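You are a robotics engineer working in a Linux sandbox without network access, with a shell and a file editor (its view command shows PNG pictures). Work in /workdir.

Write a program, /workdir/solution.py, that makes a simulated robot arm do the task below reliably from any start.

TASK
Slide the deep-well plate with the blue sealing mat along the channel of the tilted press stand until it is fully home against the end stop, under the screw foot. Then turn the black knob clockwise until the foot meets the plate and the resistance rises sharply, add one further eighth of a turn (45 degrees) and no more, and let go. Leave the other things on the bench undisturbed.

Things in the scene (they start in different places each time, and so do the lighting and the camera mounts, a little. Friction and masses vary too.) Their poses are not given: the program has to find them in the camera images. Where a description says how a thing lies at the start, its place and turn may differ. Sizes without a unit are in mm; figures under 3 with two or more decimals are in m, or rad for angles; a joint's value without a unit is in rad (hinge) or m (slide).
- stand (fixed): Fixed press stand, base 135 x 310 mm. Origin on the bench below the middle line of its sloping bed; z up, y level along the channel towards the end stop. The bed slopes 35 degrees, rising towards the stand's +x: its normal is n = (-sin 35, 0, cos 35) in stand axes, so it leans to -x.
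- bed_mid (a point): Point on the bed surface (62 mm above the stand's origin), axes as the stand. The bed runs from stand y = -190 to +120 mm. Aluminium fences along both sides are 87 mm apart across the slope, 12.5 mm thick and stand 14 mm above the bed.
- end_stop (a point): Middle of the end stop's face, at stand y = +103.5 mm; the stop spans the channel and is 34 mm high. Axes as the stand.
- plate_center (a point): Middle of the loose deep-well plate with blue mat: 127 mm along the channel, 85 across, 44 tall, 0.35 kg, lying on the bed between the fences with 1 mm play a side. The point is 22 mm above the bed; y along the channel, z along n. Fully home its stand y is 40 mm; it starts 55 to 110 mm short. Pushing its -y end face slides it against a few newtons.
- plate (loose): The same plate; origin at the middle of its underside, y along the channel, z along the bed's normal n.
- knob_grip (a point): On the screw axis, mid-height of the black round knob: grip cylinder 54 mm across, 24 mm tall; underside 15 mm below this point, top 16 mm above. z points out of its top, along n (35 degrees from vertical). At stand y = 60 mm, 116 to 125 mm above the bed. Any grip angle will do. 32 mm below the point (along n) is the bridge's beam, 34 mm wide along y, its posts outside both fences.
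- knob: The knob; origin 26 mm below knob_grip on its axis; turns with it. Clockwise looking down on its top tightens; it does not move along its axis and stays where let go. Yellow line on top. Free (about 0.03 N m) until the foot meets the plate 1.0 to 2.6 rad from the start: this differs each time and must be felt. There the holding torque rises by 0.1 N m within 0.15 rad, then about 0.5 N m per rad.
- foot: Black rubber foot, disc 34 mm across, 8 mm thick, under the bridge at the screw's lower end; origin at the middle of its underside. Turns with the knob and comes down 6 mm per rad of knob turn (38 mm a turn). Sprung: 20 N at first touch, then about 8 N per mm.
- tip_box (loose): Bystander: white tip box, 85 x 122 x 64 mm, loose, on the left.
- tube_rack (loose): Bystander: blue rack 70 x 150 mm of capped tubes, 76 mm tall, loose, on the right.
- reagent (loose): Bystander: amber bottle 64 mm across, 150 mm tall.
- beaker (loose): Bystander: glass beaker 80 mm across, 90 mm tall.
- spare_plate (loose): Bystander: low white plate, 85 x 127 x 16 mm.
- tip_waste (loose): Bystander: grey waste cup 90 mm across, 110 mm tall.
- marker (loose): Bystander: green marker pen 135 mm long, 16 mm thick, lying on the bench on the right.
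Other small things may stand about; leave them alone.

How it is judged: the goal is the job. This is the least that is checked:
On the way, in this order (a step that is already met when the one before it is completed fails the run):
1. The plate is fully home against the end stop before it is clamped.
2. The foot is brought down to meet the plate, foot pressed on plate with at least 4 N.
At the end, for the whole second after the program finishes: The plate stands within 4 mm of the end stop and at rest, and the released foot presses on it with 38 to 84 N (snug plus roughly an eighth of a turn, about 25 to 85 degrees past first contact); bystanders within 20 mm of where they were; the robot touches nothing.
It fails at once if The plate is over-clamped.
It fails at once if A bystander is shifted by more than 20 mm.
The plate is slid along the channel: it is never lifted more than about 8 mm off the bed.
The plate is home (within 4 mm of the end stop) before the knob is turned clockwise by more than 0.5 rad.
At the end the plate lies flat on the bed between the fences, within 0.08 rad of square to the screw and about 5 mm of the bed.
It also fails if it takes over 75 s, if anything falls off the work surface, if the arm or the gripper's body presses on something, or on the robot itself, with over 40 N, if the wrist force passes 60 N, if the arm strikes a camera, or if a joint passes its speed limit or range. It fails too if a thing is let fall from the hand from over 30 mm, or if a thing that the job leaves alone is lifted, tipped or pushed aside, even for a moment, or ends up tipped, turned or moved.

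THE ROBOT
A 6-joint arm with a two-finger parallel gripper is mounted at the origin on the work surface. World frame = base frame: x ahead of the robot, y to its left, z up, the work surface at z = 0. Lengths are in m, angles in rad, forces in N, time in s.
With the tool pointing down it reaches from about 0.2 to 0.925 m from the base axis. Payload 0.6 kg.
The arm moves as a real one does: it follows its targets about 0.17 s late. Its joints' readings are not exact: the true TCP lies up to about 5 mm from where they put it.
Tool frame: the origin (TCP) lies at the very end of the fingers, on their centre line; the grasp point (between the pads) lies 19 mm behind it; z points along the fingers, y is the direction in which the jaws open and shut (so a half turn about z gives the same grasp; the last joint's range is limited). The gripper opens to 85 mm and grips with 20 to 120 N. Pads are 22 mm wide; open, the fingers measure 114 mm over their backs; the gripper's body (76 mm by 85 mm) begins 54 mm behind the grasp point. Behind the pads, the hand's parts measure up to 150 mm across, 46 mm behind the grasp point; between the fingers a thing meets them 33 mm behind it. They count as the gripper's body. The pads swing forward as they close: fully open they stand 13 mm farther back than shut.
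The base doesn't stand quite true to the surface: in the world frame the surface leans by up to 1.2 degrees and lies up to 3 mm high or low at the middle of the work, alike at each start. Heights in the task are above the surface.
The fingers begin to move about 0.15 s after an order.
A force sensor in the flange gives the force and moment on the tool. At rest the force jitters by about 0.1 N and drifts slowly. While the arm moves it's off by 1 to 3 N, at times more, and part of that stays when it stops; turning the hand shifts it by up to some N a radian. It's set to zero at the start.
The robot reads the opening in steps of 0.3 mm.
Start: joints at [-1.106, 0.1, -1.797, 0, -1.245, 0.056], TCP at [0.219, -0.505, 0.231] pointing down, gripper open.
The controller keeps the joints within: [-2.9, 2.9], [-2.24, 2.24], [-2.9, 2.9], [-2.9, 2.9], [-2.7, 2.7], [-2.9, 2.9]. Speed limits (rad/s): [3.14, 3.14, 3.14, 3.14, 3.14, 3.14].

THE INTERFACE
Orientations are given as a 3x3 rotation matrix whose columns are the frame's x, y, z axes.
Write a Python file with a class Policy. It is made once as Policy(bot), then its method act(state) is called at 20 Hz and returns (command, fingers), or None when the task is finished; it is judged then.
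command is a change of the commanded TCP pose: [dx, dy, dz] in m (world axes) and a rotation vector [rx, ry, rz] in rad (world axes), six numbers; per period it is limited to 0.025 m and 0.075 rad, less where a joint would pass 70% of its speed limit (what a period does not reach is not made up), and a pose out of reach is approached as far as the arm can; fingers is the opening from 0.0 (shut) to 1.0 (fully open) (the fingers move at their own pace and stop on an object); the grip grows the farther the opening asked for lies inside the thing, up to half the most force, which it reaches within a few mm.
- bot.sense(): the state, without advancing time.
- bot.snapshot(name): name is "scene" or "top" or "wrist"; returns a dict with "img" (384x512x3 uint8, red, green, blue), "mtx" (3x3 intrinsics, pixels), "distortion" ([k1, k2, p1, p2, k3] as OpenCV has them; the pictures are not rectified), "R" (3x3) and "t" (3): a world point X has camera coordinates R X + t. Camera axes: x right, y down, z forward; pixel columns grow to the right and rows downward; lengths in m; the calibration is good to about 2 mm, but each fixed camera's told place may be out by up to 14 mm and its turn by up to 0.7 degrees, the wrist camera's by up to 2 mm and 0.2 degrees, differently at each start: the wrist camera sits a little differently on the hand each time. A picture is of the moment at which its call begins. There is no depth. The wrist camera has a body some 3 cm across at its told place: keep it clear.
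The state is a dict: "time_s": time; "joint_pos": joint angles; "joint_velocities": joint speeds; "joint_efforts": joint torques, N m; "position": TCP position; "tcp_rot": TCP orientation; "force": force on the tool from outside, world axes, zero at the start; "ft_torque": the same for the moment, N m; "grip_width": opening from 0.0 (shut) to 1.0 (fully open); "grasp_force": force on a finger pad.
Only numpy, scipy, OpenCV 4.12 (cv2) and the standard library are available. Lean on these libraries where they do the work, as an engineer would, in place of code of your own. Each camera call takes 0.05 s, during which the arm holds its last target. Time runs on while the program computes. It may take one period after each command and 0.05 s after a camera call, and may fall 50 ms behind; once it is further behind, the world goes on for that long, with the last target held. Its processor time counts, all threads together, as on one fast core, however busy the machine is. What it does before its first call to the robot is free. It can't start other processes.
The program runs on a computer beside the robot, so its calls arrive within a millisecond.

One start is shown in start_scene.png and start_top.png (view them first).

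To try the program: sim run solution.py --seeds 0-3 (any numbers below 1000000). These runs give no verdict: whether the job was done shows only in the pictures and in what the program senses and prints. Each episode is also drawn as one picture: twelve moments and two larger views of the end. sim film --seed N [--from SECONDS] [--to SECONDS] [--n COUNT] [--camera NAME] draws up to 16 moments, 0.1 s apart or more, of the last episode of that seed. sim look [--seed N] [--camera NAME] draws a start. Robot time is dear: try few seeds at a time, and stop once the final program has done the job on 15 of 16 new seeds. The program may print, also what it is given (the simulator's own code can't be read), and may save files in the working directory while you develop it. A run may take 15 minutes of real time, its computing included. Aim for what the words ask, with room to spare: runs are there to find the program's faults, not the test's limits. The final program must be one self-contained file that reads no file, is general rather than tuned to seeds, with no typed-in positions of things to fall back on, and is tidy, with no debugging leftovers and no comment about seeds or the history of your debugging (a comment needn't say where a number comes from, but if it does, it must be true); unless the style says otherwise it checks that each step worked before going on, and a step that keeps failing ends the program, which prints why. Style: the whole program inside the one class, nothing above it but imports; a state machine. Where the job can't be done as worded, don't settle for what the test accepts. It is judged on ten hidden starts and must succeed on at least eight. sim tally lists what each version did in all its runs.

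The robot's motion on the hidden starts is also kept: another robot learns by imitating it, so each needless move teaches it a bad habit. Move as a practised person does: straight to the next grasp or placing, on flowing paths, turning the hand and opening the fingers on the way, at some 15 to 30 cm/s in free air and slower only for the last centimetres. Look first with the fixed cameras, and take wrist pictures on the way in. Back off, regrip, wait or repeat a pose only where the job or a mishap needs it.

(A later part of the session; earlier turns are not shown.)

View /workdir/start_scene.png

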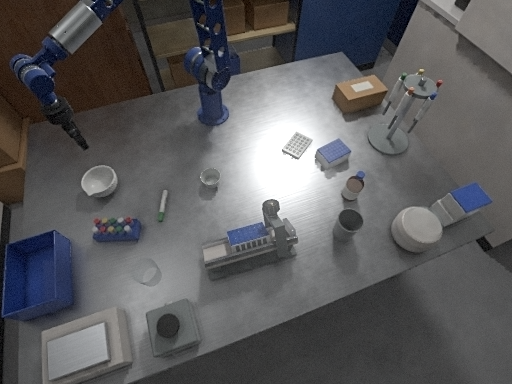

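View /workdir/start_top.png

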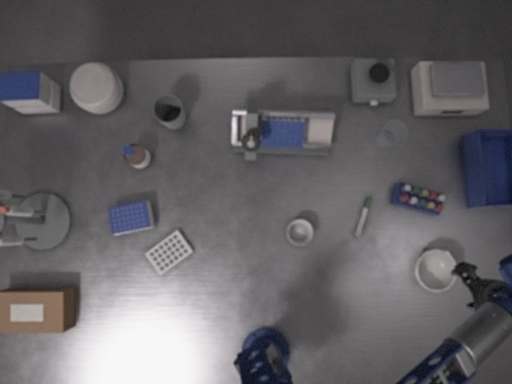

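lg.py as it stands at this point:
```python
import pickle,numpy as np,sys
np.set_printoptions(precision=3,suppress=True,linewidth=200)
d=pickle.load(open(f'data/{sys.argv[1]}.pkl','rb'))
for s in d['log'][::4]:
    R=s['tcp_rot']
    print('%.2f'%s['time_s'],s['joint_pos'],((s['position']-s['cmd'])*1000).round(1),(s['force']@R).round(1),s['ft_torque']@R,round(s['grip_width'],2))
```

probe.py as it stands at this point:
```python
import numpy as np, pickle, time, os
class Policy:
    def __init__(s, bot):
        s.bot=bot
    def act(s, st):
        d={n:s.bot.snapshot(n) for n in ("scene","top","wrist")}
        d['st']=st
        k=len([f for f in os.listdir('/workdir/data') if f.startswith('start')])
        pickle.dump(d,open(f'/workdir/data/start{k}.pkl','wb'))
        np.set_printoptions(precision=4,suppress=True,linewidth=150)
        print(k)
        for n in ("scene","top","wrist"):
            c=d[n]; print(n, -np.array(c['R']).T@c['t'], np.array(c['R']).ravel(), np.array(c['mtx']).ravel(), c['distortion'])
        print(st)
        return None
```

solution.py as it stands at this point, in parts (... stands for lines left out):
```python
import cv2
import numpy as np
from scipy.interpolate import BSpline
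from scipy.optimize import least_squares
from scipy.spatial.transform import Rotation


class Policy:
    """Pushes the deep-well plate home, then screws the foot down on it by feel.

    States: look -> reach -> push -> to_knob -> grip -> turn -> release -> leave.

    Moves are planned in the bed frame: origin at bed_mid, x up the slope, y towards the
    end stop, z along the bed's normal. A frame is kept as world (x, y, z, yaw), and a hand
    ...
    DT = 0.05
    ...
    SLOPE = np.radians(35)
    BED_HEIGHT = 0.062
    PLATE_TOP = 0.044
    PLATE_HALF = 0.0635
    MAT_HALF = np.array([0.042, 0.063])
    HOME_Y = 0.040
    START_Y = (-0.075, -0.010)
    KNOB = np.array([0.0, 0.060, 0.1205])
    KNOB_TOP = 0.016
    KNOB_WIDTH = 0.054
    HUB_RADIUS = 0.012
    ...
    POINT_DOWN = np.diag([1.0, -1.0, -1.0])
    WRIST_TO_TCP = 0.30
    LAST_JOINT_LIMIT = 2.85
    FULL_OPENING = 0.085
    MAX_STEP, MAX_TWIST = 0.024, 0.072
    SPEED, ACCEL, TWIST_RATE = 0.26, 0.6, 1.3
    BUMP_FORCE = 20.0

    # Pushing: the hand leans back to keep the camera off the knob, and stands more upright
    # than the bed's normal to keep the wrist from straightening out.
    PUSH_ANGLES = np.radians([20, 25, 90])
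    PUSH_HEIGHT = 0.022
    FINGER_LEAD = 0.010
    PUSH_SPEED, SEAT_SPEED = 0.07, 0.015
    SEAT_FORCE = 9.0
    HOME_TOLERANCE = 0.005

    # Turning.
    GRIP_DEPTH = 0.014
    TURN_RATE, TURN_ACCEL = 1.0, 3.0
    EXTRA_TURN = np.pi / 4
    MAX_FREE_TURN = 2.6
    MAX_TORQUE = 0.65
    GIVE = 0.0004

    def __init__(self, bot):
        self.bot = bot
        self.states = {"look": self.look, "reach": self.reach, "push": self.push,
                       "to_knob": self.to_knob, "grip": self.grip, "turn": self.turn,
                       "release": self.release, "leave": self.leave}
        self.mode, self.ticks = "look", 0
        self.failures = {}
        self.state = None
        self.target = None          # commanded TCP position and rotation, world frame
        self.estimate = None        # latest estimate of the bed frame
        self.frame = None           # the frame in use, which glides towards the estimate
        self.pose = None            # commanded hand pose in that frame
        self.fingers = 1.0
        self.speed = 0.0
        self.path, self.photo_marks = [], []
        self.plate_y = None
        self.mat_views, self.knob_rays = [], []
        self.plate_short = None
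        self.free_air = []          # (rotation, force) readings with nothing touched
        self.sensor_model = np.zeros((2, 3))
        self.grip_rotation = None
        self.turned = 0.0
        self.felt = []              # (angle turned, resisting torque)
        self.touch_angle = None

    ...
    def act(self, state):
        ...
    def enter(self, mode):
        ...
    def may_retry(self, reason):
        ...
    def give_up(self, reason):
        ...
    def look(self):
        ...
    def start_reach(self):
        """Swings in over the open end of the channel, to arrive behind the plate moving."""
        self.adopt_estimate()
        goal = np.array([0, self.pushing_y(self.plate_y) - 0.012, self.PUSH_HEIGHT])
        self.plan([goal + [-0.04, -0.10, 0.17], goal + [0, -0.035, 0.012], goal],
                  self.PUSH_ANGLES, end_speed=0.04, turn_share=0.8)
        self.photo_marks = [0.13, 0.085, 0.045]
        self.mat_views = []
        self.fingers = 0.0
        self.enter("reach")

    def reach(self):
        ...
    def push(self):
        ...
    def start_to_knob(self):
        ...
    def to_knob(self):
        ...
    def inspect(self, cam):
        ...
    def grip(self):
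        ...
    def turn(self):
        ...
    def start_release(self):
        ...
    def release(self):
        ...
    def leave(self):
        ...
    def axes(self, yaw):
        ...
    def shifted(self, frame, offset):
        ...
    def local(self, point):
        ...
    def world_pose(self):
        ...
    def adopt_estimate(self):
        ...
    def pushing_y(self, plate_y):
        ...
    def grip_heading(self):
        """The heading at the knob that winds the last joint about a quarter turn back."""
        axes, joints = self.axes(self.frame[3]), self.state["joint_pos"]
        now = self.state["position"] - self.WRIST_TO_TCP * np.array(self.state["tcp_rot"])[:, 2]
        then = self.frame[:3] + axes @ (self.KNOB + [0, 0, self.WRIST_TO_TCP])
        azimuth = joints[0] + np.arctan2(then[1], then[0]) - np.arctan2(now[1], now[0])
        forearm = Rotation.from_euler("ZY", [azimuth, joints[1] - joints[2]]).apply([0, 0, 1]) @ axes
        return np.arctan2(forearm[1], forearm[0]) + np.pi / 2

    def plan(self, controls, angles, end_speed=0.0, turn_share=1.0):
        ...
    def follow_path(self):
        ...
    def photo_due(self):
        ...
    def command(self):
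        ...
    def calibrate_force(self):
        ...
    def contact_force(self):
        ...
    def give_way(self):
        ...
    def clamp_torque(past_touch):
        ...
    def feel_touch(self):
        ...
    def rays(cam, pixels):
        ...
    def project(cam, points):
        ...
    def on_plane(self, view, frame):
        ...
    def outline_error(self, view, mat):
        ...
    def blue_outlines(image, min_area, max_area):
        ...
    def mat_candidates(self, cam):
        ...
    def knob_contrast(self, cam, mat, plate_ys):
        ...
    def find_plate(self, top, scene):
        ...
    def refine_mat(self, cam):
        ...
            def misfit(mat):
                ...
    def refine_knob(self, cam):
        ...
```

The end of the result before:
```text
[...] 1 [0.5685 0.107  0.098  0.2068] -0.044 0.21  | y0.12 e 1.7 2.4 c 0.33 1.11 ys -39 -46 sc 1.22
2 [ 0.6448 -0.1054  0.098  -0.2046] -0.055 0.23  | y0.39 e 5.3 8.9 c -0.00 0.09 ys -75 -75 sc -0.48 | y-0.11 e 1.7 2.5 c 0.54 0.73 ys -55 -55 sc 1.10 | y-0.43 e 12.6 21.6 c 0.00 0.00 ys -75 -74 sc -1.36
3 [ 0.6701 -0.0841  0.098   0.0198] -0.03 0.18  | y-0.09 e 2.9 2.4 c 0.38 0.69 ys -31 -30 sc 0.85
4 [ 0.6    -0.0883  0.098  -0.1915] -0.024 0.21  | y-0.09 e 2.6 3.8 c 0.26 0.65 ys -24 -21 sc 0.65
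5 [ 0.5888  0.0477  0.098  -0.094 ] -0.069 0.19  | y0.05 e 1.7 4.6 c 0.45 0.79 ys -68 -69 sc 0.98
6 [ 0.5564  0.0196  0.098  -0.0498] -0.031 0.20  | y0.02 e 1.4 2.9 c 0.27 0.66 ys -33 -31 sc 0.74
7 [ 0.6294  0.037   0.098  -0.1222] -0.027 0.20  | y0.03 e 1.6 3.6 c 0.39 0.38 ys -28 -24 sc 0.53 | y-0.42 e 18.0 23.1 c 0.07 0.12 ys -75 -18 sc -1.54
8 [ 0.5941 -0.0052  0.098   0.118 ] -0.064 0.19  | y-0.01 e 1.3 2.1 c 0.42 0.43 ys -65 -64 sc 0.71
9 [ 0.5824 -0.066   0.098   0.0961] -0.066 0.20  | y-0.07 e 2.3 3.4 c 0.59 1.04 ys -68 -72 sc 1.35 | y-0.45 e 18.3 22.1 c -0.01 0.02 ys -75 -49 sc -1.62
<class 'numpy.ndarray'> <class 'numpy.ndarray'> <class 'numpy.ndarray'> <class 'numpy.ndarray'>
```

```bash
cd /workdir; cat > t_wrist.py <<'E'
import pickle,numpy as np,time
from solution import Policy
np.set_printoptions(precision=4,suppress=True,linewidth=170)
for k in (0,1):
    P=Policy(None); d=pickle.load(open(f'data/start{k}.pkl','rb')); mat,P.plate_y=P.find_plate(d['top'],d['scene'])
    P.estimate=P.shifted(mat,[0,-P.plate_y,-P.PLATE_TOP])
    for c in pickle.load(open(f'data/fly{k}.pkl','rb'))['pics']:
        t=time.process_time()
        if c['st']['time_s']>5: P.mat_views=[]
        m=P.refine_mat(c); t1=time.process_time()
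        if m is not None: P.estimate=P.shifted(m,[0,-P.plate_y,-P.PLATE_TOP])
        kn=P.refine_knob(c) if c['st']['time_s']>5 else None
        print(c['st']['time_s'],m,None if kn is None else (kn,(kn-P.estimate[:3])@P.axes(P.estimate[3])),'%.3f %.3f'%(t1-t,time.process_time()-t1))
E
python3 t_wrist.py
cat > t_kin.py <<'E'
import numpy as np,itertools
from scipy.spatial.transform import Rotation as Rot
from solution import Policy
np.set_printoptions(precision=2,suppress=True,linewidth=200)
def rz(a): c,s=np.cos(a),np.sin(a); return np.array([[c,-s,0],[s,c,0],[0,0,1]])
def ry(a): c,s=np.cos(a),np.sin(a); return np.array([[c,0,s],[0,1,0],[-s,0,c]])
def fk(q):
    R1=rz(q[0]);R2=R1@ry(q[1]);R3=R2@ry(-q[2]);R4=R3@rz(q[3]);R5=R4@ry(-q[4]);R6=R5@rz(q[5]+np.pi)
    return np.array([0,0,.249])+R1@[0,.011,0]+R2@[0,0,.457]+R3@[0,0,.532]+R4@[0,-.042,0]+R5@[0,0,.302],R6
def ik(q,p,R):
    def e(q):
        a,b=fk(q); return np.r_[p-a,Rot.from_matrix(R@b.T).as_rotvec()]
    for _ in range(3):
        e0=e(q);J=np.array([(e0-e(q+1e-6*v))/1e-6 for v in np.eye(6)]).T; q=q+np.linalg.solve(J,e0)
    return q
def run(x,y,yaw,py,verbose=False):
    P=Policy(None);q=np.array([-1.106,.1,-1.797,0,-1.245,.056]);P.target=fk(q)
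    def st():
        p,R=fk(q);return dict(position=p,tcp_rot=R,joint_pos=q,force=np.zeros(3))
    P.state=st();P.estimate=np.array([x,y,.062,yaw]);P.plate_y=py;out=''
    def go():
        nonlocal q,out
        dq=[];q5=[];q6=[];n=len(P.path)
        for pose,left in P.path:
            P.pose=pose;c=P.command();q2=ik(q,*P.target);dq.append(np.abs(q2-q).max()/.05/3.14);q=q2;q5.append(q[4]);q6.append(q[5])
            if verbose: print((pose[:3]*1000).round(),np.degrees(pose[3:]).round(),round(left,3),'z%.3f v%.2f w%.2f'%(P.target[0][2],np.linalg.norm(c[:3])*20,np.linalg.norm(c[3:])*20),q)
        out+=' | T%.1f dq %.2f q5 %.2f q6 %.2f..%.2f'%(n*.05,max(dq),max(q5),min(q6),q6[-1]);P.state=st()
    P.start_reach();go()
    P.path=[(np.r_[0,v,P.pose[2:]],0) for v in np.arange(P.pose[1],P.pushing_y(.04),.0035)];go()
    P.start_to_knob();go()
    print(x,y,yaw,py,out,'head %.0f'%np.degrees(P.pose[5]))
if __name__=='__main__':
    run(.62,.03,0,-.04,True)
    for a in itertools.product((.56,.72),(-.08,.17),(-.3,.3),(-.07,)): run(*a)
E
python3 t_kin.py
```

```text
1.6 None None 0.035 0.000
1.9 None None 0.031 0.000
2.2 None None 0.022 0.000
2.5 None None 0.025 0.000
2.8 [ 0.5987  0.0327  0.1021 -0.2184] None 0.039 0.000
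3.1 [ 0.5982  0.0322  0.1036 -0.2184] None 0.043 0.000
3.4 [ 0.5981  0.032   0.1041 -0.2191] None 0.049 0.000
4.3 [ 0.5982  0.0319  0.1045 -0.2195] None 0.048 0.000
5.5 [ 0.5974  0.0346  0.1049 -0.2254] None 0.041 0.018
5.95 [ 0.5963  0.0359  0.1041 -0.2253] (array([0.5793, 0.1414, 0.1693]), array([0.0045, 0.054 , 0.1205])) 0.056 0.018
6.4 [ 0.5962  0.0363  0.1024 -0.2259] (array([0.5775, 0.1411, 0.171 ]), array([0.0052, 0.0529, 0.1241])) 0.037 0.012
7.1 [ 0.5964  0.0368  0.102  -0.2302] (array([0.5773, 0.1411, 0.1709]), array([0.0048, 0.0522, 0.1247])) 0.037 0.018
1.6 None None 0.073 0.000
1.9 None None 0.029 0.000
2.2 None None 0.023 0.000
2.5 None None 0.029 0.000
2.8 [0.5741 0.1    0.1009 0.2026] None 0.041 0.000
3.1 [0.5733 0.0989 0.1034 0.2034] None 0.046 0.000
3.4 [0.5734 0.0988 0.1037 0.2005] None 0.058 0.000
4.3 [0.5736 0.0988 0.1038 0.1987] None 0.061 0.000
5.5 [0.5722 0.1009 0.1059 0.1911] None 0.040 0.014
5.95 [0.5709 0.103  0.1054 0.1829] (array([0.5136, 0.192 , 0.1707]), array([0.0045, 0.054 , 0.1205])) 0.046 0.014
6.4 [0.5708 0.1038 0.1035 0.1822] (array([0.5122, 0.1912, 0.1721]), array([0.0051, 0.0526, 0.1241])) 0.035 0.014
7.1 [0.5711 0.1037 0.1027 0.1786] (array([0.5119, 0.1911, 0.1721]), array([0.0048, 0.0525, 0.1253])) 0.043 0.015
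[-231. -533.  368.] [ 35.   0. -66.] 0.588 z0.231 v0.05 w0.11 [-1.1   0.1  -1.8   0.   -1.25  0.05]
[-229. -531.  366.] [ 35.   0. -66.] 0.585 z0.231 v0.06 w0.23 [-1.1   0.1  -1.8   0.   -1.25  0.05]
[-227. -527.  364.] [ 35.   0. -65.] 0.58 z0.230 v0.09 w0.34 [-1.09  0.09 -1.81  0.01 -1.25  0.03]
[-224. -523.  362.] [ 35.   1. -63.] 0.574 z0.230 v0.12 w0.46 [-1.08  0.09 -1.81  0.01 -1.25  0.02]
[-220. -517.  358.] [ 35.   1. -62.] 0.567 z0.229 v0.15 w0.57 [-1.07  0.09 -1.82  0.01 -1.25  0.  ]
[-216. -510.  354.] [ 34.   1. -60.] 0.557 z0.228 v0.18 w0.69 [-1.06  0.08 -1.82  0.02 -1.25 -0.02]
[-211. -502.  350.] [ 34.   1. -58.] 0.547 z0.227 v0.21 w0.80 [-1.05  0.08 -1.83  0.03 -1.25 -0.05]
[-206. -494.  345.] [ 34.   2. -55.] 0.537 z0.226 v0.21 w0.91 [-1.03  0.07 -1.84  0.03 -1.25 -0.08]
[-202. -486.  340.] [ 34.   2. -52.] 0.526 z0.225 v0.21 w1.03 [-1.02  0.07 -1.84  0.04 -1.25 -0.12]
[-197. -479.  335.] [ 33.   3. -49.] 0.516 z0.224 v0.21 w1.15 [-1.01  0.06 -1.85  0.05 -1.26 -0.17]
[-192. -471.  330.] [ 33.   3. -45.] 0.506 z0.222 v0.21 w1.26 [-0.99  0.06 -1.85  0.07 -1.26 -0.22]
[-187. -463.  325.] [ 33.   4. -42.] 0.495 z0.221 v0.21 w1.27 [-0.98  0.06 -1.86  0.08 -1.26 -0.28]
[-182. -455.  320.] [ 32.   5. -38.] 0.485 z0.220 v0.21 w1.27 [-0.97  0.06 -1.86  0.09 -1.26 -0.33]
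[-178. -448.  315.] [ 32.   5. -35.] 0.475 z0.218 v0.21 w1.27 [-0.95  0.05 -1.87  0.1  -1.26 -0.38]
[-173. -440.  310.] [ 32.   6. -31.] 0.464 z0.217 v0.21 w1.27 [-0.94  0.05 -1.87  0.11 -1.26 -0.43]
[-168. -432.  305.] [ 31.   6. -28.] 0.454 z0.216 v0.21 w1.27 [-0.93  0.05 -1.87  0.12 -1.27 -0.49]
[-163. -425.  300.] [ 31.   7. -24.] 0.443 z0.214 v0.21 w1.27 [-0.91  0.05 -1.88  0.13 -1.27 -0.54]
[-159. -417.  295.] [ 31.   7. -21.] 0.433 z0.212 v0.21 w1.27 [-0.9   0.05 -1.88  0.15 -1.27 -0.6 ]
[-154. -409.  289.] [ 30.   8. -17.] 0.423 z0.211 v0.21 w1.27 [-0.89  0.05 -1.89  0.16 -1.26 -0.65]
[-149. -402.  284.] [ 30.   8. -13.] 0.412 z0.209 v0.21 w1.28 [-0.87  0.05 -1.89  0.17 -1.26 -0.7 ]
[-145. -394.  279.] [ 30.   9. -10.] 0.402 z0.207 v0.21 w1.28 [-0.86  0.05 -1.89  0.18 -1.26 -0.76]
[-140. -387.  273.] [29. 10. -6.] 0.391 z0.206 v0.21 w1.28 [-0.85  0.05 -1.89  0.2  -1.26 -0.81]
[-135. -379.  268.] [29. 10. -3.] 0.381 z0.204 v0.21 w1.28 [-0.84  0.06 -1.9   0.21 -1.26 -0.87]
[-131. -372.  262.] [29. 11.  1.] 0.371 z0.202 v0.21 w1.28 [-0.82  0.06 -1.9   0.22 -1.26 -0.92]
[-126. -364.  257.] [28. 11.  4.] 0.36 z0.200 v0.21 w1.28 [-0.81  0.06 -1.9   0.23 -1.25 -0.98]
[-122. -357.  251.] [28. 12.  8.] 0.35 z0.198 v0.21 w1.28 [-0.8   0.06 -1.9   0.25 -1.25 -1.03]
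[-117. -350.  245.] [28. 12. 11.] 0.34 z0.196 v0.21 w1.28 [-0.78  0.07 -1.9   0.26 -1.25 -1.09]
[-113. -342.  239.] [27. 13. 15.] 0.329 z0.193 v0.21 w1.28 [-0.77  0.07 -1.91  0.27 -1.24 -1.14]
[-108. -335.  233.] [27. 14. 18.] 0.319 z0.191 v0.21 w1.29 [-0.76  0.07 -1.91  0.28 -1.24 -1.2 ]
[-104. -328.  227.] [27. 14. 22.] 0.308 z0.189 v0.21 w1.29 [-0.74  0.08 -1.91  0.3  -1.23 -1.26]
[ -99. -321.  221.] [26. 15. 26.] 0.298 z0.186 v0.21 w1.29 [-0.73  0.08 -1.91  0.31 -1.23 -1.31]
[ -95. -313.  215.] [26. 15. 29.] 0.288 z0.184 v0.21 w1.29 [-0.72  0.09 -1.91  0.32 -1.22 -1.37]
[ -91. -306.  209.] [26. 16. 33.] 0.277 z0.181 v0.21 w1.29 [-0.7   0.09 -1.91  0.34 -1.22 -1.43]
[ -86. -299.  203.] [25. 16. 36.] 0.267 z0.179 v0.21 w1.29 [-0.69  0.1  -1.91  0.35 -1.21 -1.49]
[ -82. -292.  197.] [25. 17. 40.] 0.257 z0.176 v0.21 w1.29 [-0.68  0.11 -1.91  0.37 -1.2  -1.55]
[ -78. -285.  190.] [24. 18. 43.] 0.246 z0.173 v0.21 w1.29 [-0.67  0.11 -1.91  0.38 -1.2  -1.6 ]
[ -74. -278.  184.] [24. 18. 47.] 0.236 z0.170 v0.21 w1.29 [-0.65  0.12 -1.91  0.39 -1.19 -1.66]
[ -70. -271.  177.] [24. 19. 50.] 0.225 z0.167 v0.21 w1.30 [-0.64  0.13 -1.91  0.41 -1.18 -1.72]
[ -65. -264.  171.] [23. 19. 54.] 0.215 z0.164 v0.21 w1.30 [-0.63  0.14 -1.91  0.42 -1.18 -1.78]
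[ -61. -257.  164.] [23. 20. 57.] 0.205 z0.161 v0.21 w1.30 [-0.62  0.15 -1.9   0.44 -1.17 -1.85]
[ -57. -250.  157.] [23. 20. 61.] 0.194 z0.158 v0.21 w1.30 [-0.61  0.16 -1.9   0.45 -1.16 -1.91]
[ -53. -244.  151.] [22. 21. 65.] 0.184 z0.155 v0.21 w1.30 [-0.59  0.17 -1.9   0.46 -1.15 -1.97]
[ -50. -237.  144.] [22. 22. 68.] 0.174 z0.151 v0.21 w1.30 [-0.58  0.18 -1.9   0.48 -1.15 -2.03]
[ -46. -230.  137.] [22. 22. 72.] 0.163 z0.148 v0.21 w1.30 [-0.57  0.19 -1.89  0.49 -1.14 -2.1 ]
[ -42. -224.  130.] [21. 23. 75.] 0.153 z0.144 v0.21 w1.20 [-0.56  0.2  -1.89  0.51 -1.13 -2.15]
[ -38. -217.  123.] [21. 23. 78.] 0.142 z0.141 v0.21 w1.09 [-0.55  0.21 -1.89  0.52 -1.12 -2.21]
[ -35. -211.  116.] [21. 23. 80.] 0.132 z0.137 v0.20 w0.97 [-0.54  0.22 -1.88  0.53 -1.11 -2.25]
[ -31. -205.  109.] [21. 24. 83.] 0.122 z0.133 v0.20 w0.85 [-0.52  0.23 -1.88  0.55 -1.1  -2.29]
[ -28. -199.  102.] [20. 24. 85.] 0.113 z0.129 v0.19 w0.73 [-0.51  0.24 -1.88  0.56 -1.09 -2.33]
[ -25. -193.   95.] [20. 24. 86.] 0.104 z0.126 v0.18 w0.62 [-0.5   0.25 -1.87  0.57 -1.08 -2.35]
[ -22. -188.   89.] [20. 25. 88.] 0.095 z0.122 v0.18 w0.50 [-0.49  0.26 -1.87  0.57 -1.08 -2.37]
[ -20. -183.   83.] [20. 25. 89.] 0.087 z0.119 v0.17 w0.38 [-0.48  0.27 -1.86  0.58 -1.07 -2.39]
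[ -17. -178.   77.] [20. 25. 90.] 0.079 z0.115 v0.16 w0.26 [-0.47  0.28 -1.86  0.59 -1.06 -2.4 ]
[ -15. -173.   71.] [20. 25. 90.] 0.071 z0.112 v0.15 w0.14 [-0.46  0.29 -1.86  0.59 -1.05 -2.4 ]
[ -13. -169.   66.] [20. 25. 90.] 0.064 z0.109 v0.15 w0.02 [-0.45  0.3  -1.85  0.59 -1.04 -2.4 ]
[ -11. -164.   61.] [20. 25. 90.] 0.057 z0.106 v0.14 w0.00 [-0.44  0.31 -1.85  0.6  -1.03 -2.39]
[  -9. -160.   56.] [20. 25. 90.] 0.05 z0.103 v0.13 w0.00 [-0.43  0.32 -1.85  0.6  -1.02 -2.39]
[  -8. -157.   51.] [20. 25. 90.] 0.044 z0.100 v0.12 w0.00 [-0.42  0.32 -1.84  0.6  -1.02 -2.38]
[  -6. -153.   47.] [20. 25. 90.] 0.038 z0.097 v0.12 w0.00 [-0.41  0.33 -1.84  0.6  -1.01 -2.38]
[  -5. -150.   43.] [20. 25. 90.] 0.033 z0.094 v0.11 w0.00 [-0.4   0.34 -1.84  0.61 -1.   -2.37]
[  -4. -146.   39.] [20. 25. 90.] 0.028 z0.092 v0.10 w0.00 [-0.4   0.34 -1.83  0.61 -1.   -2.37]
[  -3. -143.   36.] [20. 25. 90.] 0.023 z0.090 v0.09 w0.00 [-0.39  0.35 -1.83  0.61 -0.99 -2.37]
[  -2. -140.   33.] [20. 25. 90.] 0.018 z0.088 v0.09 w0.00 [-0.38  0.35 -1.83  0.61 -0.99 -2.36]
[  -1. -137.   30.] [20. 25. 90.] 0.014 z0.086 v0.08 w0.00 [-0.38  0.36 -1.83  0.61 -0.98 -2.36]
[  -1. -135.   28.] [20. 25. 90.] 0.011 z0.084 v0.07 w0.00 [-0.37  0.36 -1.83  0.62 -0.98 -2.36]
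[  -0. -132.   26.] [20. 25. 90.] 0.008 z0.083 v0.07 w0.00 [-0.37  0.36 -1.83  0.62 -0.97 -2.36]
[  -0. -130.   24.] [20. 25. 90.] 0.005 z0.082 v0.06 w0.00 [-0.36  0.36 -1.83  0.62 -0.97 -2.36]
[  -0. -127.   23.] [20. 25. 90.] 0.002 z0.081 v0.05 w0.00 [-0.36  0.37 -1.83  0.62 -0.96 -2.35]
[   0. -126.   22.] [20. 25. 90.] 0.0 z0.080 v0.04 w0.00 [-0.35  0.37 -1.83  0.62 -0.96 -2.35]
[   0. -126.   22.] [20. 25. 90.] 0 z0.080 v0.00 w0.00 [-0.35  0.37 -1.83  0.62 -0.96 -2.35]
[   0. -122.   22.] [20. 25. 90.] 0 z0.080 v0.07 w0.00 [-0.35  0.36 -1.83  0.62 -0.96 -2.35]
[   0. -118.   22.] [20. 25. 90.] 0 z0.080 v0.07 w0.00 [-0.34  0.36 -1.84  0.62 -0.96 -2.34]
[   0. -115.   22.] [20. 25. 90.] 0 z0.080 v0.07 w0.00 [-0.34  0.36 -1.84  0.62 -0.95 -2.34]
[   0. -111.   22.] [20. 25. 90.] 0 z0.080 v0.07 w0.00 [-0.33  0.36 -1.84  0.63 -0.95 -2.34]
[   0. -108.   22.] [20. 25. 90.] 0 z0.080 v0.07 w0.00 [-0.33  0.35 -1.85  0.63 -0.95 -2.33]
[   0. -104.   22.] [20. 25. 90.] 0 z0.080 v0.07 w0.00 [-0.32  0.35 -1.85  0.63 -0.94 -2.33]
[   0. -101.   22.] [20. 25. 90.] 0 z0.080 v0.07 w0.00 [-0.31  0.35 -1.85  0.63 -0.94 -2.32]
[  0. -97.  22.] [20. 25. 90.] 0 z0.080 v0.07 w0.00 [-0.31  0.35 -1.85  0.63 -0.93 -2.32]
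[  0. -94.  22.] [20. 25. 90.] 0 z0.080 v0.07 w0.00 [-0.3   0.35 -1.86  0.63 -0.93 -2.31]
[  0. -90.  22.] [20. 25. 90.] 0 z0.080 v0.07 w0.00 [-0.3   0.34 -1.86  0.63 -0.93 -2.31]
[  0. -87.  22.] [20. 25. 90.] 0 z0.080 v0.07 w0.00 [-0.29  0.34 -1.86  0.63 -0.92 -2.31]
[  0. -83.  22.] [20. 25. 90.] 0 z0.080 v0.07 w0.00 [-0.29  0.34 -1.87  0.63 -0.92 -2.3 ]
[  0. -80.  22.] [20. 25. 90.] 0 z0.080 v0.07 w0.00 [-0.28  0.34 -1.87  0.63 -0.92 -2.3 ]
[  0. -76.  22.] [20. 25. 90.] 0 z0.080 v0.07 w0.00 [-0.27  0.34 -1.87  0.64 -0.91 -2.29]
[  0. -73.  22.] [20. 25. 90.] 0 z0.080 v0.07 w0.00 [-0.27  0.33 -1.87  0.64 -0.91 -2.29]
[  0. -69.  22.] [20. 25. 90.] 0 z0.080 v0.07 w0.00 [-0.26  0.33 -1.88  0.64 -0.91 -2.28]
[  0. -66.  22.] [20. 25. 90.] 0 z0.080 v0.07 w0.00 [-0.26  0.33 -1.88  0.64 -0.9  -2.28]
[  0. -62.  22.] [20. 25. 90.] 0 z0.080 v0.07 w0.00 [-0.25  0.33 -1.88  0.64 -0.9  -2.28]
[  0. -59.  22.] [20. 25. 90.] 0 z0.080 v0.07 w0.00 [-0.24  0.33 -1.88  0.64 -0.9  -2.27]
[  0. -55.  22.] [20. 25. 90.] 0 z0.080 v0.07 w0.00 [-0.24  0.32 -1.89  0.64 -0.89 -2.27]
[  0. -52.  22.] [20. 25. 90.] 0 z0.080 v0.07 w0.00 [-0.23  0.32 -1.89  0.64 -0.89 -2.26]
[  0. -48.  22.] [20. 25. 90.] 0 z0.080 v0.07 w0.00 [-0.23  0.32 -1.89  0.64 -0.89 -2.26]
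[  0. -45.  22.] [20. 25. 90.] 0 z0.080 v0.07 w0.00 [-0.22  0.32 -1.89  0.64 -0.88 -2.25]
[  0. -41.  22.] [20. 25. 90.] 0 z0.080 v0.07 w0.00 [-0.21  0.32 -1.89  0.64 -0.88 -2.25]
[  0. -38.  22.] [20. 25. 90.] 0 z0.080 v0.07 w0.00 [-0.21  0.32 -1.9   0.64 -0.88 -2.24]
[  0. -34.  22.] [20. 25. 90.] 0 z0.080 v0.07 w0.00 [-0.2   0.31 -1.9   0.64 -0.87 -2.24]
[  0. -35.  23.] [20. 25. 90.] 0.284 z0.081 v0.02 w0.12 [-0.2   0.31 -1.9   0.64 -0.87 -2.24]
[  0. -37.  25.] [20. 25. 91.] 0.281 z0.082 v0.05 w0.23 [-0.2   0.3  -1.91  0.64 -0.87 -2.25]
[  0. -39.  29.] [19. 24. 91.] 0.277 z0.085 v0.08 w0.34 [-0.2   0.29 -1.91  0.63 -0.86 -2.26]
[  0. -41.  34.] [19. 23. 92.] 0.271 z0.090 v0.11 w0.46 [-0.2   0.27 -1.93  0.63 -0.85 -2.27]
[  0. -43.  41.] [18. 23. 93.] 0.264 z0.095 v0.14 w0.57 [-0.2   0.25 -1.94  0.62 -0.84 -2.28]
[  0. -44.  49.] [17. 22. 95.] 0.256 z0.102 v0.17 w0.68 [-0.2   0.22 -1.96  0.6  -0.83 -2.3 ]
[  0. -45.  59.] [17. 21. 96.] 0.246 z0.110 v0.20 w0.73 [-0.19  0.19 -1.98  0.59 -0.82 -2.31]
[  0. -45.  70.] [16. 20. 98.] 0.234 z0.120 v0.23 w0.73 [-0.19  0.15 -2.    0.57 -0.81 -2.31]
[  0. -45.  83.] [15. 19. 99.] 0.222 z0.130 v0.25 w0.73 [-0.18  0.11 -2.03  0.55 -0.8  -2.32]
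[  0. -44.  96.] [ 14.  18. 100.] 0.209 z0.140 v0.25 w0.72 [-0.17  0.07 -2.05  0.53 -0.79 -2.32]
[  0. -42. 108.] [ 14.  17. 102.] 0.197 z0.150 v0.24 w0.72 [-0.16  0.03 -2.07  0.51 -0.79 -2.31]
[  0. -39. 119.] [ 13.  16. 103.] 0.185 z0.160 v0.24 w0.72 [-0.15 -0.01 -2.09  0.48 -0.78 -2.31]
[  0. -36. 130.] [ 12.  15. 105.] 0.173 z0.169 v0.23 w0.71 [-0.13 -0.05 -2.11  0.46 -0.77 -2.29]
[  0. -31. 140.] [ 11.  14. 106.] 0.162 z0.177 v0.22 w0.71 [-0.11 -0.08 -2.13  0.43 -0.76 -2.28]
[  0. -26. 150.] [ 10.  13. 108.] 0.151 z0.185 v0.21 w0.71 [-0.09 -0.12 -2.15  0.4  -0.74 -2.26]
[  0. -19. 158.] [ 10.  12. 109.] 0.141 z0.191 v0.21 w0.70 [-0.06 -0.15 -2.17  0.36 -0.73 -2.23]
[  0. -12. 165.] [  9.  11. 110.] 0.131 z0.197 v0.20 w0.70 [-0.03 -0.18 -2.18  0.32 -0.71 -2.2 ]
[  0.  -4. 170.] [  8.  10. 112.] 0.121 z0.202 v0.19 w0.70 [ 0.   -0.2  -2.2   0.28 -0.7  -2.16]
[  0.   4. 174.] [  7.   9. 113.] 0.112 z0.205 v0.19 w0.69 [ 0.04 -0.22 -2.21  0.23 -0.68 -2.12]
[  0.  13. 177.] [  7.   8. 115.] 0.103 z0.207 v0.18 w0.69 [ 0.08 -0.24 -2.23  0.18 -0.66 -2.07]
[  0.  21. 178.] [  6.   7. 116.] 0.095 z0.208 v0.17 w0.69 [ 0.12 -0.25 -2.24  0.12 -0.63 -2.02]
[  0.  29. 178.] [  5.   6. 118.] 0.087 z0.208 v0.16 w0.68 [ 0.15 -0.25 -2.25  0.06 -0.61 -1.96]
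[  0.  37. 176.] [  4.   5. 119.] 0.079 z0.206 v0.16 w0.68 [ 0.19 -0.26 -2.27 -0.01 -0.59 -1.91]
[  0.  43. 173.] [  4.   4. 120.] 0.071 z0.204 v0.15 w0.68 [ 0.22 -0.25 -2.28 -0.07 -0.56 -1.85]
[  0.  49. 168.] [  3.   3. 122.] 0.064 z0.200 v0.14 w0.67 [ 0.25 -0.24 -2.29 -0.14 -0.54 -1.79]
[  0.  53. 163.] [  2.   2. 123.] 0.058 z0.196 v0.13 w0.65 [ 0.27 -0.23 -2.3  -0.21 -0.52 -1.74]
[  0.  55. 157.] [  1.   2. 124.] 0.051 z0.191 v0.13 w0.54 [ 0.29 -0.22 -2.31 -0.27 -0.49 -1.69]
[  0.  57. 152.] [  1.   1. 125.] 0.045 z0.186 v0.12 w0.44 [ 0.3  -0.2  -2.31 -0.33 -0.48 -1.65]
[  0.  58. 146.] [  0.   1. 126.] 0.04 z0.182 v0.11 w0.33 [ 0.3  -0.19 -2.32 -0.37 -0.46 -1.61]
[  0.  59. 141.] [  0.   0. 127.] 0.034 z0.177 v0.10 w0.23 [ 0.31 -0.18 -2.32 -0.4  -0.45 -1.58]
[  0.  59. 136.] [  0.   0. 127.] 0.03 z0.173 v0.10 w0.13 [ 0.31 -0.16 -2.32 -0.43 -0.43 -1.57]
[  0.  60. 132.] [  0.   0. 127.] 0.025 z0.170 v0.09 w0.03 [ 0.31 -0.15 -2.32 -0.44 -0.42 -1.56]
[  0.  60. 127.] [  0.   0. 127.] 0.021 z0.166 v0.08 w0.00 [ 0.31 -0.14 -2.32 -0.44 -0.41 -1.55]
[  0.  60. 124.] [  0.   0. 127.] 0.017 z0.163 v0.07 w0.00 [ 0.3  -0.13 -2.32 -0.45 -0.41 -1.54]
[  0.  60. 120.] [  0.   0. 127.] 0.014 z0.161 v0.07 w0.00 [ 0.3  -0.12 -2.31 -0.46 -0.4  -1.54]
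[  0.  60. 117.] [  0.   0. 127.] 0.011 z0.158 v0.06 w0.00 [ 0.3  -0.11 -2.31 -0.46 -0.39 -1.53]
[  0.  60. 115.] [  0.   0. 127.] 0.008 z0.156 v0.05 w0.00 [ 0.3  -0.11 -2.31 -0.47 -0.38 -1.53]
[  0.  60. 112.] [  0.   0. 127.] 0.006 z0.154 v0.05 w0.00 [ 0.3  -0.1  -2.31 -0.47 -0.38 -1.52]
[  0.  60. 111.] [  0.   0. 127.] 0.004 z0.153 v0.04 w0.00 [ 0.3  -0.1  -2.31 -0.48 -0.38 -1.52]
[  0.  60. 109.] [  0.   0. 127.] 0.002 z0.151 v0.03 w0.00 [ 0.3  -0.09 -2.31 -0.48 -0.37 -1.52]
[  0.  60. 108.] [  0.   0. 127.] 0.001 z0.150 v0.02 w0.00 [ 0.3  -0.09 -2.31 -0.48 -0.37 -1.52]
[  0.  60. 107.] [  0.   0. 127.] 0.001 z0.150 v0.02 w0.00 [ 0.3  -0.09 -2.31 -0.48 -0.37 -1.51]
[  0.  60. 106.] [  0.   0. 127.] 0.0 z0.149 v0.01 w0.00 [ 0.3  -0.09 -2.31 -0.48 -0.37 -1.51]
0.62 0.03 0 -0.04  | T3.5 dq 0.40 q5 -0.96 q6 -2.40..-2.35 | T1.4 dq 0.04 q5 -0.87 q6 -2.35..-2.24 | T2.1 dq 0.44 q5 -0.37 q6 -2.32..-1.51 head 127
0.56 -0.08 -0.3 -0.07  | T3.1 dq 0.45 q5 -0.92 q6 -2.41..-2.37 | T1.8 dq 0.05 q5 -0.80 q6 -2.37..-2.19 | T2.1 dq 0.45 q5 -0.45 q6 -2.31..-1.60 head 150
0.56 -0.08 0.3 -0.07  | T3.8 dq 0.40 q5 -1.24 q6 -2.74..-2.70 | T1.8 dq 0.05 q5 -1.13 q6 -2.70..-2.63 | T2.1 dq 0.40 q5 -0.55 q6 -2.63..-1.42 head 28
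0.56 0.17 -0.3 -0.07  | T3.2 dq 0.37 q5 -0.66 q6 -2.00..-1.96 | T1.8 dq 0.06 q5 -0.53 q6 -1.96..-1.65 | T2.3 dq 0.42 q5 -0.51 q6 -1.67..-1.62 head 185
0.56 0.17 0.3 -0.07  | T3.8 dq 0.38 q5 -1.02 q6 -2.51..-2.45 | T1.8 dq 0.04 q5 -0.90 q6 -2.45..-2.31 | T2.1 dq 0.42 q5 -0.37 q6 -2.37..-1.52 head 119
0.72 -0.08 -0.3 -0.07  | T3.1 dq 0.44 q5 -0.93 q6 -2.22..-2.18 | T1.8 dq 0.04 q5 -0.82 q6 -2.18..-2.03 | T2.1 dq 0.43 q5 -0.43 q6 -2.12..-1.49 head 139
0.72 -0.08 0.3 -0.07  | T3.8 dq 0.38 q5 -1.25 q6 -2.58..-2.53 | T1.8 dq 0.06 q5 -1.20 q6 -2.53..-2.49 | T2.1 dq 0.29 q5 -0.49 q6 -2.48..-1.62 head 44
0.72 0.17 -0.3 -0.07  | T3.6 dq 0.35 q5 -0.68 q6 -1.92..-1.86 | T1.8 dq 0.05 q5 -0.61 q6 -1.86..-1.62 | T2.1 dq 0.39 q5 -0.56 q6 -1.68..-1.59 head 171
0.72 0.17 0.3 -0.07  | T3.8 dq 0.37 q5 -1.12 q6 -2.39..-2.33 | T1.8 dq 0.03 q5 -1.00 q6 -2.33..-2.23 | T2.1 dq 0.35 q5 -0.34 q6 -2.24..-1.49 head 96
```

```bash
cd /workdir; python3 - <<'E'
s=open('solution.py').read()
s=s.replace('''        """The heading at the knob that winds the last joint about a quarter turn back."""''','''        """The heading at the knob that leaves the last joint wound back for the whole turn."""''')
s=s.replace("return np.arctan2(forearm[1], forearm[0]) + np.pi / 2","return max(np.arctan2(forearm[1], forearm[0]) + self.WIND_BACK, self.pose[5])")
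s=s.replace("    GRIP_DEPTH = 0.014\n","    GRIP_DEPTH = 0.014\n    WIND_BACK = 1.2\n")
s=s.replace("goal + [-0.04, -0.10, 0.17]","goal + [-0.03, -0.09, 0.21]").replace("np.radians([20, 25, 90])","np.radians([15, 25, 90])")
s=s.replace("        self.bot = bot\n","        cv2.setNumThreads(1)\n        self.bot = bot\n")
open('solution.py','w').write(s)
E
cat > mkdev.sh <<'E'
(sed 's/^class Policy:/class Base:/' solution.py; cat <<'F'

import pickle, os
class Rec:
    def __init__(s,bot): s.bot=bot; s.pics=[]
    def snapshot(s,n):
        c=s.bot.snapshot(n); s.pics.append(dict(c,name=n,st=s.owner.state,mode=s.owner.mode)); return c
class Policy(Base):
    def __init__(s,bot):
        r=Rec(bot); r.owner=s; super().__init__(r); s.log=[]
    def act(s,st):
        mode=s.mode
        out=super().act(st)
        s.log.append(dict(st,mode=mode,cmd=s.target[0].copy(),pose=None if s.pose is None else s.pose.copy(),frame=None if s.frame is None else s.frame.copy(),est=None if s.estimate is None else s.estimate.copy(),cf=None if s.frame is None else s.contact_force(),touch=s.touch_angle,turned=s.turned,plate_y=s.plate_y))
        if out is None:
            s.bot.snapshot('wrist')
            k=len([f for f in os.listdir('/workdir/data') if f.startswith('run')])
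            pickle.dump(dict(log=s.log,pics=s.bot.pics,felt=s.felt),open(f'/workdir/data/run{k}.pkl','wb')); print('saved',k)
        return out
F
) > dev.py
E
cat > lg.py <<'E'
import pickle,numpy as np,sys
from solution import Policy
np.set_printoptions(precision=3,suppress=True,linewidth=220)
d=pickle.load(open(f'data/run{sys.argv[1]}.pkl','rb'));P=Policy(None)
for s in d['log']:
    if len(sys.argv)>2 and s['mode'] not in sys.argv[2:]: continue
    R=s['tcp_rot'];P.frame=s['frame']
    print('%.2f'%s['time_s'],s['mode'],'cmd',(s['pose'][:3]*1e3).round(1),'at',(P.local(s['position'])*1e3).round(1),'F',s['cf'].round(1),'T',s['ft_torque']@R,'e6 %.3f q6 %.2f w %.1f g %.0f'%(s['joint_efforts'][5],s['joint_pos'][5],s['grip_width']*85,s['grasp_force']),'%.2f'%s['turned'],s['touch'] and round(s['touch'],2))
E
python3 t_wrist.py | cut -c1-200 | head -12; bash mkdev.sh; sim run dev.py --seeds 0-0; python3 lg.py 0 push grip turn release leave
```

```text
1.6 None None 0.023 0.000
1.9 None None 0.020 0.000
2.2 None None 0.019 0.000
2.5 None None 0.018 0.000
2.8 [ 0.5987  0.0327  0.1021 -0.2184] None 0.030 0.000
3.1 [ 0.5982  0.0322  0.1036 -0.2184] None 0.033 0.000
3.4 [ 0.5981  0.032   0.1041 -0.2191] None 0.037 0.000
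4.3 [ 0.5982  0.0319  0.1045 -0.2195] None 0.036 0.000
5.5 [ 0.5974  0.0346  0.1049 -0.2254] None 0.028 0.005
5.95 [ 0.5963  0.0359  0.1041 -0.2253] (array([0.5793, 0.1414, 0.1693]), array([0.0045, 0.054 , 0.1205])) 0.028 0.007
6.4 [ 0.5962  0.0363  0.1024 -0.2259] (array([0.5775, 0.1411, 0.171 ]), array([0.0052, 0.0529, 0.1241])) 0.027 0.005
7.1 [ 0.5964  0.0368  0.102  -0.2302] (array([0.5773, 0.1411, 0.1709]), array([0.0048, 0.0522, 0.1247])) 0.027 0.005
seed 0: ran (13.2 s)
  peaks (forces smoothed over 0.04 s; joint_speed as a share of its limit): {'wrist_N': 18.23, 'joint_speed': 0.42}
  printed:
    Plate stopped after 86 mm.
    Plate seen 0.2 mm short of home.
    Giving up: the hand did not arrive at the knob.
    saved 0
seed 0 drawn, picture: /workdir/pics/film_13_0.png
1 run
3.50 push cmd [   0.  -127.1   22. ] at [  -0.8 -136.4   26.8] F [-0.   0.7 -0.5] T [ 0.458 -0.862 -0.178] e6 0.098 q6 -2.24 w 0.0 g 0 0.00 None
3.55 push cmd [   0.  -124.4   22. ] at [  -0.6 -134.1   25. ] F [ 0.  -0.  -0.7] T [ 0.457 -0.865 -0.19 ] e6 0.050 q6 -2.24 w 0.0 g 0 0.00 None
3.60 push cmd [   0.  -121.2   22. ] at [  -0.4 -131.9   23.7] F [-0.6  0.1 -0.6] T [ 0.468 -0.885 -0.188] e6 0.106 q6 -2.24 w 0.0 g 0 0.00 None
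3.65 push cmd [   0.  -117.7   22. ] at [  -0.3 -129.6   23. ] F [-0.3  0.  -0.5] T [ 0.454 -0.878 -0.191] e6 0.062 q6 -2.23 w 0.0 g 0 0.00 None
3.70 push cmd [   0.  -114.2   22. ] at [  -0.2 -127.1   22.6] F [-0.2 -0.1 -0.4] T [ 0.473 -0.863 -0.197] e6 0.068 q6 -2.23 w 0.0 g 0 0.00 None
3.75 push cmd [   0.  -110.7   22. ] at [   0.2 -124.3   22.3] F [-0.3  0.1 -0.9] T [ 0.461 -0.887 -0.191] e6 0.082 q6 -2.22 w 0.0 g 0 0.00 None
3.80 push cmd [   0.  -107.2   22. ] at [   0.6 -121.2   22.1] F [ 0.4 -0.2 -0.4] T [ 0.449 -0.883 -0.176] e6 0.085 q6 -2.22 w 0.0 g 0 0.00 None
3.85 push cmd [   0.  -103.7   22. ] at [   0.7 -117.9   21.9] F [ 0.4 -0.1 -0.3] T [ 0.464 -0.879 -0.196] e6 0.083 q6 -2.21 w 0.0 g 0 0.00 None
3.90 push cmd [   0.  -100.2   22. ] at [   0.5 -114.5   21.8] F [-0.  -0.3 -1.1] T [ 0.448 -0.876 -0.184] e6 0.064 q6 -2.21 w 0.0 g 0 0.00 None
3.95 push cmd [  0.  -96.7  22. ] at [   0.4 -111.1   21.7] F [-0.5 -1.6  0.9] T [ 0.52  -1.016 -0.181] e6 0.073 q6 -2.20 w 0.0 g 1 0.00 None
4.00 push cmd [  0.  -93.2  22. ] at [   0.4 -107.7   21.7] F [-0.5 -0.8  0.8] T [ 0.493 -1.005 -0.185] e6 0.070 q6 -2.20 w 0.0 g 1 0.00 None
4.05 push cmd [  0.  -89.7  22. ] at [   0.4 -104.2   21.8] F [ 0.2 -1.1 -0.1] T [ 0.457 -1.022 -0.172] e6 0.077 q6 -2.19 w 0.0 g 1 0.00 None
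4.10 push cmd [  0.  -86.2  22. ] at [   0.4 -100.7   21.8] F [ 0.4 -1.6 -0.1] T [ 0.429 -1.044 -0.19 ] e6 0.055 q6 -2.18 w 0.0 g 1 0.00 None
4.15 push cmd [  0.  -82.7  22. ] at [  0.3 -97.2  21.9] F [ 0.2 -1.2  0.1] T [ 0.411 -1.033 -0.177] e6 0.073 q6 -2.18 w 0.0 g 1 0.00 None
4.20 push cmd [  0.  -79.2  22. ] at [  0.3 -93.7  21.9] F [ 0.9 -1.3  0.2] T [ 0.416 -1.028 -0.182] e6 0.081 q6 -2.17 w 0.0 g 1 0.00 None
4.25 push cmd [  0.  -75.7  22. ] at [  0.3 -90.2  21.9] F [ 1.  -1.5  0.2] T [ 0.371 -1.037 -0.178] e6 0.079 q6 -2.16 w 0.0 g 1 0.00 None
4.30 push cmd [  0.  -72.2  22. ] at [  0.3 -86.7  22. ] F [ 0.8 -1.4  0.1] T [ 0.384 -1.033 -0.181] e6 0.087 q6 -2.16 w 0.0 g 1 0.00 None
4.35 push cmd [  0.  -68.7  22. ] at [  0.3 -83.1  22. ] F [ 0.4 -1.9  0. ] T [ 0.405 -1.06  -0.18 ] e6 0.077 q6 -2.15 w 0.0 g 1 0.00 None
4.40 push cmd [  0.  -65.2  22. ] at [  0.3 -79.6  22. ] F [ 0.2 -1.4  1.1] T [ 0.396 -1.024 -0.174] e6 0.071 q6 -2.14 w 0.0 g 1 0.00 None
4.45 push cmd [  0.  -61.7  22. ] at [  0.3 -76.1  22. ] F [ 0.7 -1.2  0.4] T [ 0.39  -1.008 -0.173] e6 0.075 q6 -2.14 w 0.0 g 1 0.00 None
4.50 push cmd [  0.  -58.2  22. ] at [  0.3 -72.6  22.1] F [ 1.  -1.6  0.9] T [ 0.377 -0.997 -0.177] e6 0.084 q6 -2.13 w 0.0 g 1 0.00 None
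4.55 push cmd [  0.  -54.7  22. ] at [  0.3 -69.1  22.1] F [ 0.9 -0.9  0.7] T [ 0.406 -1.008 -0.175] e6 0.103 q6 -2.12 w 0.0 g 1 0.00 None
4.60 push cmd [  0.  -51.2  22. ] at [  0.3 -65.6  22.1] F [ 0.9 -1.2  0.8] T [ 0.387 -1.013 -0.182] e6 0.078 q6 -2.12 w 0.0 g 1 0.00 None
4.65 push cmd [  0.  -47.7  22. ] at [  0.3 -62.1  22.2] F [ 0.9 -1.4  0.6] T [ 0.374 -1.016 -0.187] e6 0.085 q6 -2.11 w 0.0 g 1 0.00 None
4.70 push cmd [  0.  -44.6  22. ] at [  0.3 -58.6  22.2] F [ 1.  -1.7  1.1] T [ 0.349 -1.008 -0.171] e6 0.066 q6 -2.10 w 0.0 g 1 0.00 None
4.75 push cmd [  0. -42.  22.] at [  0.3 -55.1  22.3] F [ 1.4 -2.2  0.7] T [ 0.281 -1.038 -0.18 ] e6 0.077 q6 -2.10 w 0.0 g 1 0.00 None
4.80 push cmd [  0. -40.  22.] at [  0.2 -51.7  22.3] F [ 1.1 -1.4 -0.2] T [ 0.234 -1.033 -0.186] e6 0.072 q6 -2.09 w 0.0 g 1 0.00 None
4.85 push cmd [  0.  -38.6  22. ] at [  0.2 -48.5  22.4] F [ 1.5 -1.8 -0.5] T [ 0.195 -1.048 -0.17 ] e6 0.071 q6 -2.08 w 0.0 g 1 0.00 None
4.90 push cmd [  0.  -37.8  22. ] at [  0.1 -45.5  22.4] F [ 1.6 -1.2 -0.2] T [ 0.218 -1.035 -0.175] e6 0.062 q6 -2.08 w 0.0 g 1 0.00 None
4.95 push cmd [  0. -37.  22.] at [  0.  -43.   22.4] F [ 1.4 -0.9 -0.1] T [ 0.25  -1.034 -0.185] e6 0.042 q6 -2.07 w 0.0 g 1 0.00 None
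5.00 push cmd [  0.  -36.3  22. ] at [ -0.  -41.   22.3] F [ 1.3 -1.4  0.5] T [ 0.284 -1.014 -0.174] e6 0.078 q6 -2.07 w 0.0 g 1 0.00 None
5.05 push cmd [  0.  -35.5  22. ] at [ -0.1 -39.4  22.3] F [ 1.2 -1.5  0.8] T [ 0.294 -1.022 -0.193] e6 0.081 q6 -2.07 w 0.0 g 1 0.00 None
5.10 push cmd [  0.  -34.8  22. ] at [ -0.1 -38.3  22.2] F [ 0.8 -1.6  0.7] T [ 0.328 -1.016 -0.172] e6 0.065 q6 -2.06 w 0.0 g 1 0.00 None
5.15 push cmd [  0. -34.  22.] at [ -0.2 -37.4  22.2] F [ 0.5 -1.8  1. ] T [ 0.332 -1.004 -0.177] e6 0.072 q6 -2.06 w 0.0 g 1 0.00 None
5.20 push cmd [  0.  -33.3  22. ] at [ -0.2 -36.5  22.1] F [ 0.6 -1.9  0.9] T [ 0.358 -1.004 -0.178] e6 0.063 q6 -2.06 w 0.0 g 1 0.00 None
5.25 push cmd [  0.  -32.5  22. ] at [ -0.2 -35.8  22.1] F [ 0.9 -2.4  1.2] T [ 0.377 -1.009 -0.194] e6 0.097 q6 -2.06 w 0.0 g 1 0.00 None
5.30 push cmd [  0.  -31.8  22. ] at [ -0.3 -35.   22. ] F [ 0.9 -1.4  0.6] T [ 0.392 -1.023 -0.189] e6 0.072 q6 -2.06 w 0.0 g 1 0.00 None
5.35 push cmd [  0. -31.  22.] at [ -0.3 -34.3  22. ] F [ 1.1 -1.2  1.4] T [ 0.398 -0.996 -0.192] e6 0.092 q6 -2.06 w 0.0 g 1 0.00 None
5.40 push cmd [  0.  -30.3  22. ] at [ -0.3 -33.5  22. ] F [ 0.2 -1.3  1. ] T [ 0.428 -0.996 -0.182] e6 0.071 q6 -2.05 w 0.0 g 1 0.00 None
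5.45 push cmd [  0.  -29.5  22. ] at [ -0.3 -32.8  22. ] F [ 0.7 -1.6  1.4] T [ 0.423 -0.999 -0.179] e6 0.087 q6 -2.05 w 0.0 g 1 0.00 None
5.50 push cmd [  0.  -28.8  22. ] at [ -0.3 -32.   22. ] F [ 0.2 -1.8  1. ] T [ 0.439 -0.998 -0.193] e6 0.081 q6 -2.05 w 0.0 g 1 0.00 None
5.55 push cmd [  0. -28.  22.] at [ -0.3 -31.3  22. ] F [ 0.9 -4.2  2.7] T [ 0.529 -1.376 -0.183] e6 0.067 q6 -2.05 w -0.0 g 2 0.00 None
5.60 push cmd [  0.  -27.3  22. ] at [ -0.2 -31.2  21.9] F [ 0.  -7.6  5.7] T [ 0.744 -1.561 -0.213] e6 0.098 q6 -2.05 w -0.0 g 4 0.00 None
5.65 push cmd [ -0.  -33.5  22. ] at [ -0.2 -33.5  21.8] F [ -0.1 -10.1   8.7] T [ 0.896 -1.825 -0.214] e6 0.118 q6 -2.05 w -0.0 g 5 0.00 None
```

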